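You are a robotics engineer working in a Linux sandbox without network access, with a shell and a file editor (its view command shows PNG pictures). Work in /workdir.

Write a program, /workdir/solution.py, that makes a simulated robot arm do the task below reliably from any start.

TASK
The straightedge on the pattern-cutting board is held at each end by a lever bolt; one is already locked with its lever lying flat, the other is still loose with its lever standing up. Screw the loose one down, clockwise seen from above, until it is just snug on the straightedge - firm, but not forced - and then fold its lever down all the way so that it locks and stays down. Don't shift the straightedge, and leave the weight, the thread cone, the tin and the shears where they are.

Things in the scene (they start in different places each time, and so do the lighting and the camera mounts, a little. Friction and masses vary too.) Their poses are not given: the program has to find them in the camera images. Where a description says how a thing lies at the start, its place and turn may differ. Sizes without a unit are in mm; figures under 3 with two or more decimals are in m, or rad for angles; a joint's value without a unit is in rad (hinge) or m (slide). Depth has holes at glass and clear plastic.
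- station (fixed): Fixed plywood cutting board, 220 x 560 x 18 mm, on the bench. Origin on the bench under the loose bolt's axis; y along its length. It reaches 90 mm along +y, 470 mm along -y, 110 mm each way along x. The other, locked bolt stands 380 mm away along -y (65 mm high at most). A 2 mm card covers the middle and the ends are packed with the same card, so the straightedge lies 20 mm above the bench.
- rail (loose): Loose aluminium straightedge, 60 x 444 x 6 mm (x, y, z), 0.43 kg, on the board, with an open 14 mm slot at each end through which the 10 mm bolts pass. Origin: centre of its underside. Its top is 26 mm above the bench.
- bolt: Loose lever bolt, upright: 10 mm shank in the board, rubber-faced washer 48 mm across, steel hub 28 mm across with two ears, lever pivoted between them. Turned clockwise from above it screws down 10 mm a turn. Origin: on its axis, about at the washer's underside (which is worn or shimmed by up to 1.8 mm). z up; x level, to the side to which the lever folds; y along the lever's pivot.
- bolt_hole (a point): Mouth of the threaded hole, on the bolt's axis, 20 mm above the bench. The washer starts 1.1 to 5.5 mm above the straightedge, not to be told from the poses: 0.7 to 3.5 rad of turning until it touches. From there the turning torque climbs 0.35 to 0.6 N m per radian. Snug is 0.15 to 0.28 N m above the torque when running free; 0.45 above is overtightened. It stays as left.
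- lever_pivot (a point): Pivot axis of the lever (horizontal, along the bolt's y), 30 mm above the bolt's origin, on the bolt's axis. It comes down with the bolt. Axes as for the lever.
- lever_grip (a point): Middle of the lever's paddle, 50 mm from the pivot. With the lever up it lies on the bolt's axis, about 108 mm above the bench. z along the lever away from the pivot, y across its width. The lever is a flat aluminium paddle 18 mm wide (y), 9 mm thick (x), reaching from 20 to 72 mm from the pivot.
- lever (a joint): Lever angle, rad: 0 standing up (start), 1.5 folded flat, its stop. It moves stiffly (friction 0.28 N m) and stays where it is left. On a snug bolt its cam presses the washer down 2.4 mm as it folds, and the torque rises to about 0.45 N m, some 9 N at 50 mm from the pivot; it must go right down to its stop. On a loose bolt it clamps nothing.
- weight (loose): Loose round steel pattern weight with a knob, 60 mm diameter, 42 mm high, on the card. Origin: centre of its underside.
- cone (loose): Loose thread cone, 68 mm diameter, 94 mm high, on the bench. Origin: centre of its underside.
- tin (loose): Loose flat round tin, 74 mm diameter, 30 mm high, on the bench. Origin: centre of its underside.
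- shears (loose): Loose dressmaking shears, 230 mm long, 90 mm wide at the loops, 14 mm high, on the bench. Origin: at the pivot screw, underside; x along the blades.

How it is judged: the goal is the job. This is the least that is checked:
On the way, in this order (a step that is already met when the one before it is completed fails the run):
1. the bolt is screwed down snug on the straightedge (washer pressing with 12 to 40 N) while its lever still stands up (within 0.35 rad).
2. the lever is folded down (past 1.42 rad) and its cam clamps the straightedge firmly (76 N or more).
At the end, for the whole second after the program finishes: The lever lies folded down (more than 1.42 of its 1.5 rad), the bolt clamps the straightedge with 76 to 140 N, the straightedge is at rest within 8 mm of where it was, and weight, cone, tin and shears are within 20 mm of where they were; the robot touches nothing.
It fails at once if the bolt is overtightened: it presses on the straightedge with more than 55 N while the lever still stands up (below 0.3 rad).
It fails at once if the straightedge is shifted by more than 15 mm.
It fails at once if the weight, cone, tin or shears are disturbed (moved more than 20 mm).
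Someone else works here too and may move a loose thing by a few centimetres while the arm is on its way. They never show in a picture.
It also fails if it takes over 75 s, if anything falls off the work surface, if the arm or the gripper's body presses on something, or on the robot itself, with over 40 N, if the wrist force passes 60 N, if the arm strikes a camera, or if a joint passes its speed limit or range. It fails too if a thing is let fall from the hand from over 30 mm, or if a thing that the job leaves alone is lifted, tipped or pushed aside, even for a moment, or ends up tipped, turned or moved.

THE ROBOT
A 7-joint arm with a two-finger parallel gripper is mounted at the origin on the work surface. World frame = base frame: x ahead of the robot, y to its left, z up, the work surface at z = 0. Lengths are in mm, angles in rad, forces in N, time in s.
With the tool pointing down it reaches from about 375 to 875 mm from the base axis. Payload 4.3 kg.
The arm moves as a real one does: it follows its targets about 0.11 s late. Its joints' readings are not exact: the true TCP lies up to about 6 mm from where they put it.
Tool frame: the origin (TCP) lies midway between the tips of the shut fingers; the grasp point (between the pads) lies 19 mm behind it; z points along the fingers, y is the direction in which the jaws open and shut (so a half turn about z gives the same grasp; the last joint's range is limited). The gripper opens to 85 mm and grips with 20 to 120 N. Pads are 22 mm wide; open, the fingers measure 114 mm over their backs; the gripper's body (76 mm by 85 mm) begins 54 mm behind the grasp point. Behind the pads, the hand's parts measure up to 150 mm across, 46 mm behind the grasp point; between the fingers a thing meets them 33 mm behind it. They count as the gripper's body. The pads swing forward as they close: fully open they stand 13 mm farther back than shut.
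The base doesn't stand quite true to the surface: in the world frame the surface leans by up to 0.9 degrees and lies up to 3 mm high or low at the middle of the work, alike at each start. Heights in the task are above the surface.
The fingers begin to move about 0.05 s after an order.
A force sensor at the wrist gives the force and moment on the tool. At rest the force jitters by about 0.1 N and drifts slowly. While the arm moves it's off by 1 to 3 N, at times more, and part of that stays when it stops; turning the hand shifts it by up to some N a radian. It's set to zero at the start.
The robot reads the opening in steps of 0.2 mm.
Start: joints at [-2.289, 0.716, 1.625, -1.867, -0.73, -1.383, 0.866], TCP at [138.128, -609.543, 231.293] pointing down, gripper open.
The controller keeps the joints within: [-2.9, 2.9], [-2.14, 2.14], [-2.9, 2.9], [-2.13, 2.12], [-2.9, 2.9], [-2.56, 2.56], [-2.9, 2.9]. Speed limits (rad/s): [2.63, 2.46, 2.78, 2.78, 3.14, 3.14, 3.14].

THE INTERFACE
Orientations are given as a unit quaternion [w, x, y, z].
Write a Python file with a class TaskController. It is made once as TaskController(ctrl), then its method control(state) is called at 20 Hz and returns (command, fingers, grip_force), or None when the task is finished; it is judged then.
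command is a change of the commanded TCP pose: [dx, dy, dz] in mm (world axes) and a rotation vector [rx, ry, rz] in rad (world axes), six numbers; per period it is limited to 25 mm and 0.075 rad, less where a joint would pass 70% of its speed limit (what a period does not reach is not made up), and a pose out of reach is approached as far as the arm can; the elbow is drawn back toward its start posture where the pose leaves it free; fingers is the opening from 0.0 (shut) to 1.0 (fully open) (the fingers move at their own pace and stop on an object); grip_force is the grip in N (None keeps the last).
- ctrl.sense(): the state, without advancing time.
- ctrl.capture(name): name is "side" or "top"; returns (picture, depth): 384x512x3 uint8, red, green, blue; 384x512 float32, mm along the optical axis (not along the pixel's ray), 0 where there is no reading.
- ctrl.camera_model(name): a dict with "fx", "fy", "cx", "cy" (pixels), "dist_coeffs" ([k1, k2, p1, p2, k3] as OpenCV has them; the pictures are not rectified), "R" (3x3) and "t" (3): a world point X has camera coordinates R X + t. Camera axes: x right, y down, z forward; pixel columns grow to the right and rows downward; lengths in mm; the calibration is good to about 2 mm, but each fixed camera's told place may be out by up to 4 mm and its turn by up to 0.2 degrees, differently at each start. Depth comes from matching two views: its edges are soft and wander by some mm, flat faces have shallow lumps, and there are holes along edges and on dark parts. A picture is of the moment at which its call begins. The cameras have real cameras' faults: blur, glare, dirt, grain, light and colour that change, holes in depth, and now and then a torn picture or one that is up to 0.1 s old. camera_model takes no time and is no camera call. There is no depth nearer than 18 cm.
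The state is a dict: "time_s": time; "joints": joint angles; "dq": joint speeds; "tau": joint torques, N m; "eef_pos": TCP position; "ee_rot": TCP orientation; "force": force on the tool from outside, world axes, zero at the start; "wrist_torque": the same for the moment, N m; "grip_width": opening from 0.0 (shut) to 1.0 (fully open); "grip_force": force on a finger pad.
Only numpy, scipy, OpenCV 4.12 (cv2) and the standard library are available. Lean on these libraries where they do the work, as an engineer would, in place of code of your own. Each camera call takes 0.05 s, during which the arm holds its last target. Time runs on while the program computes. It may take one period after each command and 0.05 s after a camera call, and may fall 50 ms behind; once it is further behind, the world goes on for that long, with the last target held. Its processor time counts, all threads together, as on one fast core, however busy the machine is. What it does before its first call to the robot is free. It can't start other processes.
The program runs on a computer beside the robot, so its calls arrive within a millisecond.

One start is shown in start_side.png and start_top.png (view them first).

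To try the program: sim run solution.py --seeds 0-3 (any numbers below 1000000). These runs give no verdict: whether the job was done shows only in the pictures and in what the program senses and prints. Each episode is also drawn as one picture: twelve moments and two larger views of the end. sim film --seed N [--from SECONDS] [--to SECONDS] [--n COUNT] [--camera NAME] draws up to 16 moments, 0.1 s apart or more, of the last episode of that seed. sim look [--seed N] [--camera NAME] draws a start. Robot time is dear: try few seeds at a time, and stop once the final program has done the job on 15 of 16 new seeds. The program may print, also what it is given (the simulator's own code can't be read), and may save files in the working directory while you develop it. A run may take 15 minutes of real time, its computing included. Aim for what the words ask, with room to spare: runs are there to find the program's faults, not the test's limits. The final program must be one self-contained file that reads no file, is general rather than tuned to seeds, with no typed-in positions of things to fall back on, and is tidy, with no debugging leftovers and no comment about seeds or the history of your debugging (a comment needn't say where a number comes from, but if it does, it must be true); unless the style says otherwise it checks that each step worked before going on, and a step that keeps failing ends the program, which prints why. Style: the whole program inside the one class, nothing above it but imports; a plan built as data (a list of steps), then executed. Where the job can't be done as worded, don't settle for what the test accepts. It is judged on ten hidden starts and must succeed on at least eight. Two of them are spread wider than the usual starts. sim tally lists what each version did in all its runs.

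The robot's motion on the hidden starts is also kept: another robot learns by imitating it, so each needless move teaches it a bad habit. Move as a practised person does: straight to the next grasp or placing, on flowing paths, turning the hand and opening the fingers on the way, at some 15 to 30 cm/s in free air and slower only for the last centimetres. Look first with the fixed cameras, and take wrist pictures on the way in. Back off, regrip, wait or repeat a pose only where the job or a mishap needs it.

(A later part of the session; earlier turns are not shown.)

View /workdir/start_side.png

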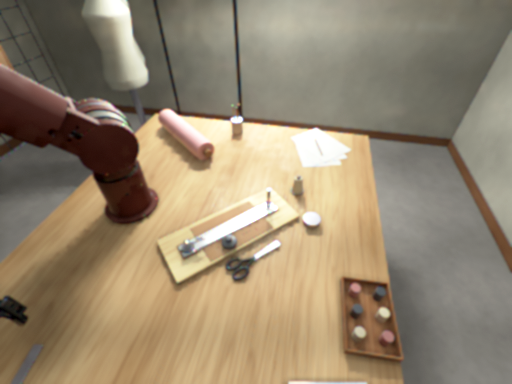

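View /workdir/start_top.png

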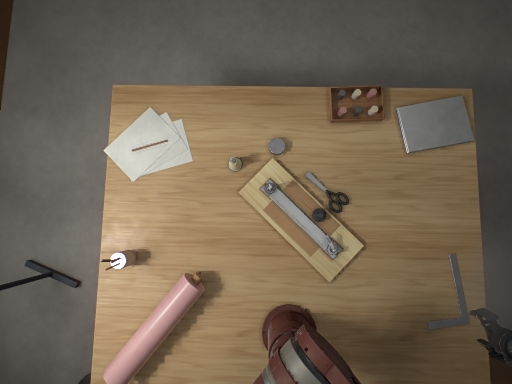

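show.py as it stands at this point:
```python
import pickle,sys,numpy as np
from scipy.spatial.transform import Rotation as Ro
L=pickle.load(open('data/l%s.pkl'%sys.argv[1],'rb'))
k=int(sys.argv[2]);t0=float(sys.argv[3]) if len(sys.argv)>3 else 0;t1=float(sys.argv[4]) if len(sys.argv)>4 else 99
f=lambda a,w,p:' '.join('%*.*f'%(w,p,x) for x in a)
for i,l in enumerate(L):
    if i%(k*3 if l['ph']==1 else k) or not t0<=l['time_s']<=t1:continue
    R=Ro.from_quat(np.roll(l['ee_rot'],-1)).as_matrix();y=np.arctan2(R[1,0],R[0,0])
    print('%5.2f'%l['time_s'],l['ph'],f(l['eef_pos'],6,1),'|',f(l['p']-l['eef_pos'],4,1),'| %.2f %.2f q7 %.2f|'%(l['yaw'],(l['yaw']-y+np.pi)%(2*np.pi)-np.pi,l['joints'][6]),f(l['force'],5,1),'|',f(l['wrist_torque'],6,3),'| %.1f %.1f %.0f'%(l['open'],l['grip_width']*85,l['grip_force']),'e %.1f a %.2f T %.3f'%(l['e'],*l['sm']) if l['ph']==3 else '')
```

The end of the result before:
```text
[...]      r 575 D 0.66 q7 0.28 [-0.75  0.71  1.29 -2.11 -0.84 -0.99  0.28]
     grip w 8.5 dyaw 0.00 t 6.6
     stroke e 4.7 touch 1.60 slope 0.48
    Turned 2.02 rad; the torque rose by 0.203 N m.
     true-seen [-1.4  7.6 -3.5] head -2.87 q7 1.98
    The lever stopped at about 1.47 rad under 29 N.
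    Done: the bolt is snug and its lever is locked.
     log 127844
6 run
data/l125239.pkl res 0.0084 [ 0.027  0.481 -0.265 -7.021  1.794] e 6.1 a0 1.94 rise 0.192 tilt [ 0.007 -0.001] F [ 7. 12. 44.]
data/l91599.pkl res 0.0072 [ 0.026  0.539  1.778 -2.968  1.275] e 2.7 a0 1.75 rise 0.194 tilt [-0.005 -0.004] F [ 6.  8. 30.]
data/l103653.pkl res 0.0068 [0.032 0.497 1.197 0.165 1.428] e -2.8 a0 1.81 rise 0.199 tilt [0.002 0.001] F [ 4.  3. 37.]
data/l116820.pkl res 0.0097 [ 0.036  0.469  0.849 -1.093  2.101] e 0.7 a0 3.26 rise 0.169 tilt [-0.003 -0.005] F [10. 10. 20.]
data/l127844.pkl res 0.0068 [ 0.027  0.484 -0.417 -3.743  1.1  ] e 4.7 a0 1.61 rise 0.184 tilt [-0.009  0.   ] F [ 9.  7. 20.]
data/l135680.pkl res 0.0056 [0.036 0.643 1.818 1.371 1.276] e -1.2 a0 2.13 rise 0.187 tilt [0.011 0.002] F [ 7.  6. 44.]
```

```bash
cd /workdir; python3 show.py 135680 1 5.9 7.6; echo; python3 show.py 135680 1 9.3 11; cat > pk.py <<'E'
import pickle,glob,sys,os,numpy as np
for f in sorted(glob.glob('data/l*.pkl'),key=os.path.getmtime)[-int(sys.argv[1]):]:
    L=pickle.load(open(f,'rb'));o=[]
    for ph in (2,3,4,5):
        X=[l for l in L if l['ph']==ph]
        if X:l=max(X,key=lambda l:np.linalg.norm(l['force']));o.append('%d: %.1f(%.1f-%.1f) %s'%(ph,l['time_s'],X[0]['time_s'],X[-1]['time_s'],l['force'].round().astype(int)))
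    print(f,*o,sep='  ')
E
python3 pk.py 6; python3 show.py 127844 1 10.3 12.5
```

```text
 5.90 2  471.1   41.3  104.9 | -2.0  1.6 -0.4 | 1.28 -0.00 q7 -0.84|  -1.6   2.2  -0.3 |  0.417  0.309  0.001 | 26.3 26.3 1 
 5.95 2  471.1   40.2  104.9 | -2.9  3.0 -0.4 | 1.28 -0.00 q7 -0.85|  -2.1   2.7  -0.3 |  0.531  0.421  0.000 | 25.9 26.3 1 
 6.00 2  470.4   39.5  104.9 | -3.3  4.0 -0.4 | 1.28 -0.00 q7 -0.85|  -1.1   1.7  -0.3 |  0.341  0.267 -0.003 | 24.1 25.8 1 
 6.05 2  469.0   39.5  104.8 | -3.0  4.3 -0.3 | 1.28 0.00 q7 -0.86|   0.2   0.7  -0.4 |  0.118  0.097 -0.005 | 21.9 24.1 0 
 6.10 2  467.5   39.9  104.8 | -2.5  4.2 -0.3 | 1.28 0.00 q7 -0.86|   0.3  -0.3  -0.4 |  0.004  0.017 -0.003 | 19.8 22.1 0 
 6.15 2  466.2   40.6  104.9 | -2.1  3.8 -0.4 | 1.28 0.00 q7 -0.86|   0.0  -0.4  -0.5 |  0.005  0.018 -0.004 | 17.6 19.9 0 
 6.20 2  465.1   41.5  105.0 | -1.4  2.9 -0.5 | 1.28 0.00 q7 -0.87|  -0.1   0.2  -0.9 |  0.005  0.000  0.005 | 15.4 17.7 0 
 6.25 2  464.3   42.6  105.1 | -0.6  1.9 -0.6 | 1.28 0.00 q7 -0.87|   0.1   0.0  -0.4 |  0.011  0.019  0.007 | 13.2 15.5 0 
 6.30 2  463.7   43.5  105.1 | -0.1  1.0 -0.6 | 1.28 0.00 q7 -0.87|  -0.0  -0.2  -0.2 |  0.012  0.011 -0.008 | 11.2 13.4 0 
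 6.35 2  463.6   44.1  105.1 |  0.1  0.4 -0.6 | 1.28 -0.00 q7 -0.87|  -0.7   0.1  -0.4 |  0.012  0.111  0.015 | 10.5 11.4 0 
 6.40 2  463.5   44.2  105.1 |  0.1  0.3 -0.6 | 1.28 -0.00 q7 -0.87|  -1.6  -0.1   0.1 |  0.051  0.298  0.021 | 10.5 10.5 1 
 6.45 2  463.5   44.2  105.1 |  0.1  0.3 -0.6 | 1.28 -0.00 q7 -0.87|  -1.6  -0.2   0.2 |  0.053  0.324  0.021 | 9.9 10.5 1 
 6.50 2  463.5   44.2  105.1 |  0.1  0.3 -0.6 | 1.28 -0.00 q7 -0.87|  -2.3   0.2   0.7 |  0.102  0.493  0.012 | 9.3 9.9 1 
 6.55 2  463.5   44.2  105.1 |  0.0  0.3 -0.6 | 1.28 -0.00 q7 -0.87|  -3.2   0.5   1.0 |  0.168  0.641  0.023 | 8.7 9.4 2 
 6.60 2  463.4   44.3  105.1 |  0.1  0.2 -0.5 | 1.28 -0.00 q7 -0.87|  -4.4   0.8   3.9 |  0.281  0.949  0.012 | 8.1 9.0 9 
 6.65 2  463.3   44.4  105.0 |  0.1  0.1 -0.5 | 1.28 -0.00 q7 -0.87|  -5.3   0.5   9.4 |  0.161  1.242 -0.002 | 7.5 8.5 22 
 6.70 2  463.3   44.5  105.0 | -0.0  0.1 -0.4 | 1.28 -0.00 q7 -0.87|  -4.9  -0.3  12.9 |  0.007  1.228 -0.004 | 6.9 8.3 35 
 6.75 3  463.2   44.5  105.0 | -0.1  0.0 -0.2 | 1.28 -0.00 q7 -0.87|  -4.8  -0.7  13.3 | -0.069  1.165  0.003 | 0.0 8.3 35 e -0.0 a 0.00 T 0.000
 6.80 3  463.2   44.6  105.0 | -0.2 -0.1 -0.1 | 1.27 -0.01 q7 -0.87|  -4.6  -1.2  14.5 | -0.214  1.092  0.003 | 0.0 8.3 35 e -0.0 a 0.00 T 0.000
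 6.85 3  463.2   44.8  105.0 | -0.4 -0.3 -0.0 | 1.26 -0.02 q7 -0.87|  -4.8  -2.4   9.7 | -0.494  1.167  0.012 | 0.0 8.3 34 e 0.0 a 0.00 T 0.000
 6.90 3  463.2   44.9  105.1 | -0.5 -0.5 -0.0 | 1.25 -0.03 q7 -0.87|  -4.7  -3.3   2.6 | -0.750  1.221  0.021 | 0.0 8.3 34 e -0.0 a 0.00 T 0.000
 6.95 3  463.2   44.8  105.2 | -0.6 -0.5 -0.1 | 1.23 -0.04 q7 -0.86|  -4.2  -3.6  -4.7 | -0.773  1.023  0.026 | 0.0 8.3 34 e -0.0 a 0.00 T 0.000
 7.00 3  463.0   44.7  105.3 | -0.5 -0.4 -0.3 | 1.21 -0.04 q7 -0.85|  -3.4  -2.3 -16.6 | -0.547  0.641  0.060 | 0.0 8.3 34 e -0.0 a 0.00 T 0.000
 7.05 3  462.7   44.4  105.5 | -0.3 -0.2 -0.7 | 1.18 -0.05 q7 -0.83|  -0.6  -0.8 -35.2 | -0.179  0.159  0.077 | 0.0 8.3 33 e -0.0 a 0.00 T 0.000
 7.10 3  462.3   44.1  105.7 |  0.1  0.0 -1.3 | 1.15 -0.06 q7 -0.81|   0.9   0.3 -52.6 |  0.226 -0.112  0.119 | 0.0 8.1 33 e -0.0 a 0.00 T 0.000
 7.15 3  462.1   44.1  105.7 |  0.3  0.1 -1.9 | 1.12 -0.06 q7 -0.79|   2.1  -0.1 -51.7 |  0.180 -0.366  0.111 | 0.0 8.1 34 e 0.0 a 0.08 T 0.036
 7.20 3  462.2   44.1  105.6 |  0.2  0.0 -2.4 | 1.08 -0.07 q7 -0.77|   1.7  -0.3 -43.8 |  0.105 -0.176  0.096 | 0.0 8.1 35 e 0.1 a 0.11 T 0.029
 7.25 3  462.5   44.2  105.3 |  0.0 -0.0 -2.6 | 1.04 -0.08 q7 -0.74|  -0.6   0.0 -25.5 |  0.079  0.133  0.072 | 0.0 8.1 37 e 0.1 a 0.14 T 0.027
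 7.30 3  462.8   44.1  105.0 | -0.3  0.0 -2.6 | 0.99 -0.09 q7 -0.71|  -2.8   0.2  -6.6 |  0.185  0.691  0.030 | 0.0 8.1 40 e 0.1 a 0.17 T 0.031
 7.35 3  463.1   44.1  104.9 | -0.7  0.1 -2.6 | 0.95 -0.09 q7 -0.67|  -4.8   0.8   5.7 |  0.310  1.213  0.029 | 0.0 8.1 42 e 0.1 a 0.21 T 0.018
 7.40 3  463.4   44.0  104.7 | -1.1  0.2 -2.5 | 0.90 -0.09 q7 -0.64|  -6.2   1.0  10.4 |  0.388  1.524  0.009 | 0.0 8.1 43 e 0.1 a 0.25 T 0.035
 7.45 3  463.5   44.0  104.7 | -1.3  0.2 -2.4 | 0.86 -0.09 q7 -0.60|  -6.9   1.3  10.4 |  0.354  1.600  0.016 | 0.0 8.1 43 e -0.0 a 0.29 T 0.023
 7.50 3  463.4   44.0  104.6 | -1.4  0.2 -2.3 | 0.81 -0.09 q7 -0.57|  -6.8   0.4   5.5 |  0.236  1.436  0.023 | 0.0 8.1 42 e -0.1 a 0.33 T 0.030
 7.55 3  463.3   44.1  104.6 | -1.5  0.2 -2.3 | 0.77 -0.09 q7 -0.53|  -5.6   0.6   1.3 |  0.113  1.199  0.018 | 0.0 8.1 41 e -0.1 a 0.38 T 0.030
 7.60 3  463.1   44.1  104.5 | -1.4  0.1 -2.3 | 0.72 -0.09 q7 -0.49|  -4.7   0.1  -3.2 | -0.075  0.902  0.032 | 0.0 8.1 41 e -0.2 a 0.42 T 0.019

 9.30 3  462.7   42.5  101.8 | -4.4 -0.4 -2.2 | -0.81 -0.09 q7 0.72|  -1.8  -0.6   1.3 | -0.411  0.275  0.025 | 0.0 8.1 42 e -1.0 a 1.95 T 0.040
 9.35 3  462.6   42.4  101.8 | -4.4 -0.4 -2.2 | -0.85 -0.09 q7 0.76|  -1.6  -0.7   0.4 | -0.425  0.237  0.029 | 0.0 8.1 41 e -1.0 a 2.00 T 0.030
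 9.40 3  462.5   42.4  101.7 | -4.4 -0.4 -2.2 | -0.90 -0.09 q7 0.80|  -1.5  -0.4  -0.4 | -0.432  0.185  0.027 | 0.0 8.1 41 e -1.0 a 2.04 T 0.032
 9.45 3  462.5   42.4  101.6 | -4.4 -0.4 -2.2 | -0.94 -0.09 q7 0.83|  -1.7  -1.2  -1.0 | -0.424  0.126  0.035 | 0.0 8.1 41 e -1.0 a 2.09 T 0.030
 9.50 3  462.4   42.3  101.5 | -4.4 -0.4 -2.2 | -0.99 -0.09 q7 0.87|  -1.4  -1.4  -0.1 | -0.417  0.070  0.075 | 0.0 8.1 41 e -1.1 a 2.13 T 0.036
 9.55 3  462.4   42.3  101.5 | -4.5 -0.5 -2.3 | -1.03 -0.09 q7 0.91|  -0.3  -1.1   0.2 | -0.418  0.088  0.103 | 0.0 8.1 41 e -1.1 a 2.18 T 0.077
 9.60 3  462.4   42.2  101.4 | -4.5 -0.4 -2.2 | -1.06 -0.08 q7 0.95|  -1.7   0.0   0.8 | -0.346  0.092  0.113 | 0.0 8.1 41 e -1.1 a 2.22 T 0.107
 9.65 3  462.3   42.1  101.3 | -4.6 -0.4 -2.2 | -1.09 -0.07 q7 0.98|  -1.1   0.3   2.2 | -0.216  0.146  0.137 | 0.0 8.1 41 e -1.1 a 2.27 T 0.116
 9.70 3  462.3   42.0  101.3 | -4.6 -0.3 -2.1 | -1.12 -0.06 q7 1.01|  -0.8   0.6   3.6 | -0.094  0.204  0.161 | 0.0 8.1 42 e -1.1 a 2.31 T 0.142
 9.75 3  462.2   42.0  101.2 | -4.6 -0.3 -2.1 | -1.14 -0.06 q7 1.04|  -1.3   0.7   5.6 | -0.110  0.257  0.174 | 0.0 8.1 42 e -1.1 a 2.34 T 0.167
 9.80 3  462.2   42.0  101.2 | -4.6 -0.3 -2.0 | -1.16 -0.05 q7 1.07|  -0.8  -0.4   5.4 | -0.213  0.233  0.198 | 0.0 8.1 42 e -1.1 a 2.37 T 0.182
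 9.85 3  462.2   42.1  101.2 | -4.6 -0.3 -2.0 | -1.18 -0.04 q7 1.09|  -0.7  -0.7   3.6 | -0.295  0.256  0.216 | 0.0 8.1 42 e -1.1 a 2.40 T 0.207
 9.90 3  462.2   42.1  101.2 | -4.6 -0.4 -2.0 | -1.18 -0.02 q7 1.11|  -0.7  -0.4   1.6 | -0.315  0.288  0.214 | 0.0 8.1 41 e -1.1 a 2.42 T 0.223
 9.95 3  462.2   42.2  101.2 | -4.6 -0.5 -1.9 | -1.18 -0.01 q7 1.12|  -1.0  -1.3   1.2 | -0.510  0.326  0.223 | 0.0 8.1 41 e -1.2 a 2.42 T 0.223
10.00 3  462.3   42.5  101.0 | -4.7 -0.8 -1.8 | -1.18 -0.00 q7 1.13|  -2.9  -3.5  12.1 | -1.141  0.603  0.222 | 0.0 8.1 43 e -1.2 a 2.42 T 0.223
10.05 4  462.7   42.6  101.0 | -5.0 -0.9 -1.6 | -1.18 0.00 q7 1.14|  -6.9  -4.7  16.9 | -1.312  1.413  0.187 | 14.0 8.1 44 
10.10 4  463.3   43.1  101.0 | -5.0 -1.0 -0.8 | -1.18 -0.00 q7 1.14|  -1.0  -0.5  -0.2 |  0.017  0.012 -0.000 | 14.0 13.4 0 
10.15 4  463.8   43.9  101.1 | -4.4 -1.3  0.3 | -1.18 -0.00 q7 1.15|  -1.1   0.1  -0.7 |  0.043  0.015 -0.004 | 14.0 14.0 0 
10.20 4  464.1   44.5  101.4 | -4.0 -1.6  0.8 | -1.18 -0.00 q7 1.16|  -0.7   0.0  -0.6 |  0.011  0.029 -0.002 | 14.0 14.0 0 
10.25 4  463.7   44.7  102.1 | -3.5 -1.8  0.3 | -1.18 -0.00 q7 1.16|  -0.5   0.3  -0.7 |  0.048  0.003  0.000 | 14.0 14.0 0 
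10.30 4  463.3   44.5  102.8 | -4.2 -2.1 -0.3 | -1.18 -0.00 q7 1.17|  -0.3  -0.1  -0.6 |  0.042 -0.001 -0.000 | 15.0 14.0 0 
10.35 4  462.9   44.0  103.4 | -5.0 -2.1 -0.4 | -1.18 -0.00 q7 1.17|  -0.2  -0.0  -0.7 |  0.047 -0.041  0.004 | 15.9 14.9 0 
10.40 4  461.6   43.4  103.7 | -5.0 -2.0 -0.3 | -1.18 -0.00 q7 1.17|   0.4   0.2  -0.7 |  0.056 -0.026  0.001 | 16.9 15.8 0 
10.45 4  459.3   42.6  103.9 | -3.9 -1.7  0.0 | -1.18 -0.00 q7 1.18|  -0.7   0.3  -0.7 |  0.035 -0.011  0.008 | 17.8 16.9 0 
10.50 4  456.6   41.7  104.0 | -2.6 -1.4  0.3 | -1.18 -0.00 q7 1.18|   5.0   1.9  -1.7 |  0.391 -1.078  0.037 | 18.8 17.7 3 
10.55 4  454.3   40.9  104.4 | -1.5 -1.1  0.3 | -1.18 0.00 q7 1.18|   5.0   1.4  -4.3 |  0.277 -1.110  0.022 | 19.7 18.8 3 
10.60 4  452.9   40.2  104.8 | -1.4 -1.0  0.3 | -1.18 0.00 q7 1.18|   4.8   2.3  -4.5 |  0.455 -1.032  0.029 | 20.7 19.7 3 
10.65 4  451.9   39.7  105.3 | -1.7 -1.0  0.2 | -1.18 0.00 q7 1.18|   5.0   2.3  -5.0 |  0.514 -1.008  0.032 | 21.6 20.6 3 
10.70 4  450.8   39.2  105.8 | -2.0 -1.1  0.0 | -1.18 0.00 q7 1.18|   4.8   2.4  -4.6 |  0.491 -1.038  0.034 | 22.6 21.7 3 
10.75 4  449.6   38.8  106.3 | -2.1 -1.2 -0.1 | -1.18 0.00 q7 1.18|   5.0   1.9  -3.8 |  0.424 -1.061  0.020 | 23.5 22.6 3 
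10.80 4  448.4   38.5  106.6 | -2.3 -1.5 -0.1 | -1.18 0.00 q7 1.18|   5.3   1.4  -3.9 |  0.302 -1.127  0.016 | 24.5 23.4 3 
10.85 4  447.2   38.3  106.8 | -2.4 -1.8 -0.1 | -1.18 0.00 q7 1.18|   5.9   0.8  -2.9 |  0.228 -1.166  0.005 | 25.4 24.5 3 
10.90 4  445.9   38.0  107.0 | -2.8 -2.3  0.1 | -1.18 0.00 q7 1.18|   6.4   0.5  -3.2 |  0.182 -1.197 -0.003 | 26.6 25.4 3 
10.95 4  444.6   37.7  107.2 | -3.4 -2.8  0.2 | -1.18 0.00 q7 1.18|   6.4   0.2  -3.2 |  0.131 -1.224  0.002 | 27.9 26.5 3 
11.00 4  443.0   37.4  107.3 | -4.4 -3.5  0.4 | -1.18 -0.00 q7 1.18|   6.3   0.5  -3.2 |  0.129 -1.234 -0.018 | 29.6 27.8 3 
data/l125239.pkl  2: 7.1(5.4-7.1) [-10   4  20]  3: 7.6(7.1-10.3) [ -2   6 -44]  4: 13.1(10.4-13.2) [-9 -3 28]  5: 13.3(13.2-14.0) [-9 -3 28]
data/l91599.pkl  2: 7.5(5.8-7.5) [-6 -6 12]  3: 7.5(7.5-10.4) [-4 -8 32]  4: 10.5(10.5-13.8) [ -6  -2 -38]  5: 13.8(13.8-14.6) [-6 -7 27]
data/l103653.pkl  2: 7.0(5.5-7.0) [-2  1 11]  3: 8.3(7.1-10.2) [  2   2 -37]  4: 13.5(10.2-13.6) [-8 -3 27]  5: 13.7(13.6-14.4) [-7 -3 27]
data/l116820.pkl  2: 6.8(5.2-6.8) [-1 -8 19]  3: 7.0(6.9-16.6) [ 0 -8 43]  4: 19.2(16.6-19.2) [-7  0 29]  5: 19.3(19.3-20.1) [-7 -1 28]
data/l127844.pkl  2: 6.6(5.0-6.6) [-2  0 11]  3: 7.0(6.7-9.5) [ 8 -5 45]  4: 9.6(9.6-12.2) [ -6   0 -30]  5: 12.2(12.2-13.0) [-3 -2 29]
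data/l135680.pkl  2: 6.7(5.0-6.7) [-5  0 13]  3: 7.1(6.8-10.0) [  1   0 -53]  4: 13.3(10.1-13.3) [-10  -6  28]  5: 13.4(13.4-14.2) [-10  -6  28]
10.30 4  560.9   45.4   98.8 | -4.8 -1.5 -0.5 | -1.31 -0.00 q7 1.98|   7.0   2.3  -3.3 |  0.493 -1.266  0.035 | 24.5 23.4 3 
10.35 4  559.6   44.9   99.2 | -5.0 -1.4 -0.6 | -1.31 -0.00 q7 1.98|   7.0   2.6  -3.7 |  0.444 -1.298  0.047 | 25.4 24.5 3 
10.40 4  558.3   44.5   99.5 | -5.3 -1.5 -0.6 | -1.31 -0.00 q7 1.98|   7.4   2.7  -3.9 |  0.394 -1.320  0.024 | 26.6 25.4 3 
10.45 4  556.8   44.2   99.8 | -6.0 -1.7 -0.6 | -1.31 -0.00 q7 1.98|   7.0   2.1  -3.6 |  0.350 -1.362  0.015 | 27.9 26.5 3 
10.50 4  555.2   43.8  100.1 | -6.9 -2.1 -0.5 | -1.31 -0.00 q7 1.97|   7.1   2.1  -2.9 |  0.333 -1.381  0.016 | 29.6 27.8 3 
10.55 4  553.2   43.3  100.3 | -8.0 -2.4 -0.5 | -1.31 -0.00 q7 1.97|   7.9   2.4  -2.8 |  0.341 -1.406  0.014 | 31.6 29.6 3 
10.60 4  550.9   42.7  100.6 | -9.5 -2.9 -0.5 | -1.31 -0.00 q7 1.97|   8.1   1.8  -3.1 |  0.339 -1.435  0.015 | 33.9 31.5 3 
10.65 4  548.0   42.0  100.8 | -9.9 -3.1 -0.7 | -1.31 -0.00 q7 1.97|   7.4   2.3  -3.7 |  0.363 -1.468  0.012 | 34.0 33.9 3 
10.70 4  544.6   40.9  101.1 | -10.4 -3.0 -1.1 | -1.31 -0.00 q7 1.97|   8.6   3.3  -2.5 |  0.545 -1.480  0.032 | 34.0 33.9 4 
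10.75 4  541.1   39.1  101.2 | -10.7 -2.4 -1.8 | -1.31 -0.00 q7 1.96|   8.3   5.1  -2.1 |  0.767 -1.426  0.054 | 34.0 33.9 4 
10.80 4  537.4   37.2  101.2 | -11.0 -1.5 -2.7 | -1.31 0.00 q7 1.96|   7.3   4.6  -0.5 |  0.768 -1.413  0.051 | 34.0 33.9 3 
10.85 4  533.6   35.2  100.9 | -10.7 -0.6 -4.2 | -1.31 0.00 q7 1.95|   8.4   4.6  -0.4 |  0.697 -1.438  0.041 | 34.0 33.9 3 
10.90 4  529.9   33.6  100.1 | -9.9  0.2 -5.9 | -1.31 0.00 q7 1.95|   7.2   3.4   0.5 |  0.655 -1.438  0.029 | 34.0 33.9 3 
10.95 4  526.4   32.2   98.8 | -9.1  0.9 -7.3 | -1.31 0.00 q7 1.94|   7.7   4.0   1.2 |  0.677 -1.418  0.035 | 34.0 33.9 3 
11.00 4  523.3   31.0   96.8 | -8.6  1.4 -8.3 | -1.31 0.00 q7 1.93|   8.0   3.8   1.8 |  0.726 -1.369  0.032 | 34.0 33.9 3 
11.05 4  520.7   29.9   94.7 | -8.3  1.8 -9.2 | -1.31 0.00 q7 1.92|   6.7   4.8   2.5 |  0.852 -1.330  0.054 | 34.0 33.9 3 
11.10 4  518.6   29.0   92.5 | -8.3  2.1 -10.2 | -1.31 0.00 q7 1.92|   6.7   5.3   2.9 |  0.955 -1.252  0.065 | 34.0 33.9 3 
11.15 4  516.6   28.3   89.9 | -8.2  2.3 -11.1 | -1.31 0.01 q7 1.91|   5.7   5.0   3.9 |  0.983 -1.093  0.063 | 34.0 33.9 3 
11.20 4  514.6   27.7   87.0 | -7.9  2.5 -11.7 | -1.31 0.01 q7 1.90|   4.2   5.5   6.2 |  0.870 -0.800  0.065 | 34.0 33.9 4 
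11.25 4  512.5   27.1   83.7 | -7.0  2.7 -11.4 | -1.31 0.01 q7 1.89|   2.2   4.5   7.1 |  0.732 -0.567  0.068 | 34.0 33.9 4 
11.30 4  510.6   26.6   80.2 | -5.9  3.0 -10.4 | -1.31 0.01 q7 1.89|   2.0   3.3   6.3 |  0.657 -0.512  0.048 | 34.0 33.9 4 
11.35 4  508.9   26.1   76.8 | -4.9  3.3 -9.1 | -1.31 0.01 q7 1.88|   2.8   3.8   7.1 |  0.657 -0.627  0.046 | 34.0 33.9 4 
11.40 4  507.6   25.8   73.8 | -4.1  3.4 -7.8 | -1.31 0.01 q7 1.88|   3.4   3.1   5.9 |  0.543 -0.745  0.038 | 34.0 33.9 4 
11.45 4  506.8   25.8   71.2 | -3.5  3.4 -6.6 | -1.31 0.01 q7 1.88|   2.8   1.6   6.8 |  0.280 -0.770  0.004 | 34.0 33.9 4 
11.50 4  506.3   25.9   69.3 | -3.2  3.2 -5.8 | -1.31 0.01 q7 1.88|   3.0   0.1   6.9 | -0.024 -0.709 -0.031 | 34.0 33.9 4 
11.55 4  505.9   25.9   67.8 | -3.1  3.1 -5.2 | -1.31 0.00 q7 1.88|   2.5  -0.8   7.5 | -0.207 -0.601 -0.025 | 34.0 33.9 4 
11.60 4  505.7   25.9   66.7 | -3.0  3.1 -4.9 | -1.31 0.00 q7 1.87|   2.2  -1.4   7.5 | -0.291 -0.493 -0.055 | 34.0 33.9 4 
11.65 4  505.5   25.8   65.9 | -2.8  3.2 -4.5 | -1.31 0.00 q7 1.87|   2.0  -1.5   7.6 | -0.266 -0.429 -0.042 | 34.0 33.9 4 
11.70 4  505.5   25.7   65.2 | -2.7  3.3 -4.4 | -1.31 0.01 q7 1.87|   1.4  -0.7   7.7 | -0.161 -0.370 -0.030 | 34.0 33.9 4 
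11.75 4  505.4   25.7   64.7 | -2.7  3.4 -4.4 | -1.31 0.01 q7 1.87|   1.2  -0.5   7.4 | -0.120 -0.296 -0.029 | 34.0 33.9 4 
11.80 4  505.4   25.7   64.3 | -2.7  3.3 -4.5 | -1.31 0.01 q7 1.87|   0.4  -0.8   7.6 | -0.193 -0.239 -0.032 | 34.0 33.9 4 
11.85 4  505.3   25.7   63.8 | -2.6  3.3 -4.6 | -1.31 0.01 q7 1.87|   0.6  -1.4   7.6 | -0.303 -0.176 -0.044 | 34.0 33.9 4 
11.90 4  505.2   25.7   63.4 | -2.5  3.3 -4.6 | -1.31 0.01 q7 1.87|  -0.9  -2.2  14.1 | -0.424 -0.007 -0.045 | 34.0 33.9 7 
11.95 4  505.1   25.7   62.9 | -2.4  3.3 -4.4 | -1.31 0.01 q7 1.87|  -2.0  -2.1  20.1 | -0.420  0.094 -0.039 | 34.0 33.9 10 
12.00 4  505.0   25.6   62.5 | -2.3  3.4 -3.9 | -1.31 0.01 q7 1.87|  -3.0  -1.9  25.5 | -0.332  0.159 -0.032 | 34.0 33.9 13 
12.05 4  504.9   25.5   62.3 | -2.2  3.5 -3.5 | -1.31 0.01 q7 1.87|  -3.5  -1.8  28.5 | -0.245  0.143 -0.013 | 34.0 33.9 14 
12.10 4  504.9   25.5   62.3 | -2.2  3.6 -3.2 | -1.31 0.01 q7 1.87|  -3.4  -1.6  29.2 | -0.202  0.106 -0.013 | 34.0 33.9 14 
12.15 4  504.9   25.5   62.3 | -2.2  3.5 -3.0 | -1.31 0.01 q7 1.87|  -3.3  -1.5  29.1 | -0.192  0.108 -0.013 | 34.0 33.9 14 
12.20 5  504.9   25.5   62.2 | -2.2  3.5 -2.8 | -1.31 0.01 q7 1.87|  -3.4  -1.6  29.0 | -0.196  0.118 -0.002 | 34.0 33.9 14 
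12.25 5  504.9   25.5   62.3 | -2.2  3.5 -1.7 | -1.31 0.01 q7 1.87|  -3.3  -1.6  29.0 | -0.185  0.106 -0.012 | 34.0 33.9 14 
12.30 5  504.9   25.5   62.3 | -2.2  3.5  1.1 | -1.31 0.01 q7 1.87|  -3.4  -1.5  28.9 | -0.199  0.123 -0.012 | 34.0 33.9 14 
12.35 5  505.0   25.6   62.6 | -2.3  3.5  5.8 | -1.31 0.01 q7 1.87|  -1.5  -1.8  20.9 | -0.294 -0.046 -0.032 | 34.0 33.9 11 
12.40 5  504.5   25.9   64.0 | -1.8  3.1 11.6 | -1.31 0.00 q7 1.87|   3.0   0.3   2.6 | -0.029 -0.480 -0.017 | 34.0 33.9 1 
12.45 5  502.4   26.1   67.0 |  0.3  2.9 17.4 | -1.31 0.00 q7 1.86|   1.5   0.5  -1.5 |  0.033 -0.053 -0.009 | 34.0 33.9 0 
12.50 5  499.2   26.2   72.2 |  3.6  2.8 22.0 | -1.31 0.00 q7 1.85|   1.1   0.1  -0.9 |  0.020  0.001 -0.009 | 34.0 33.9 0
```

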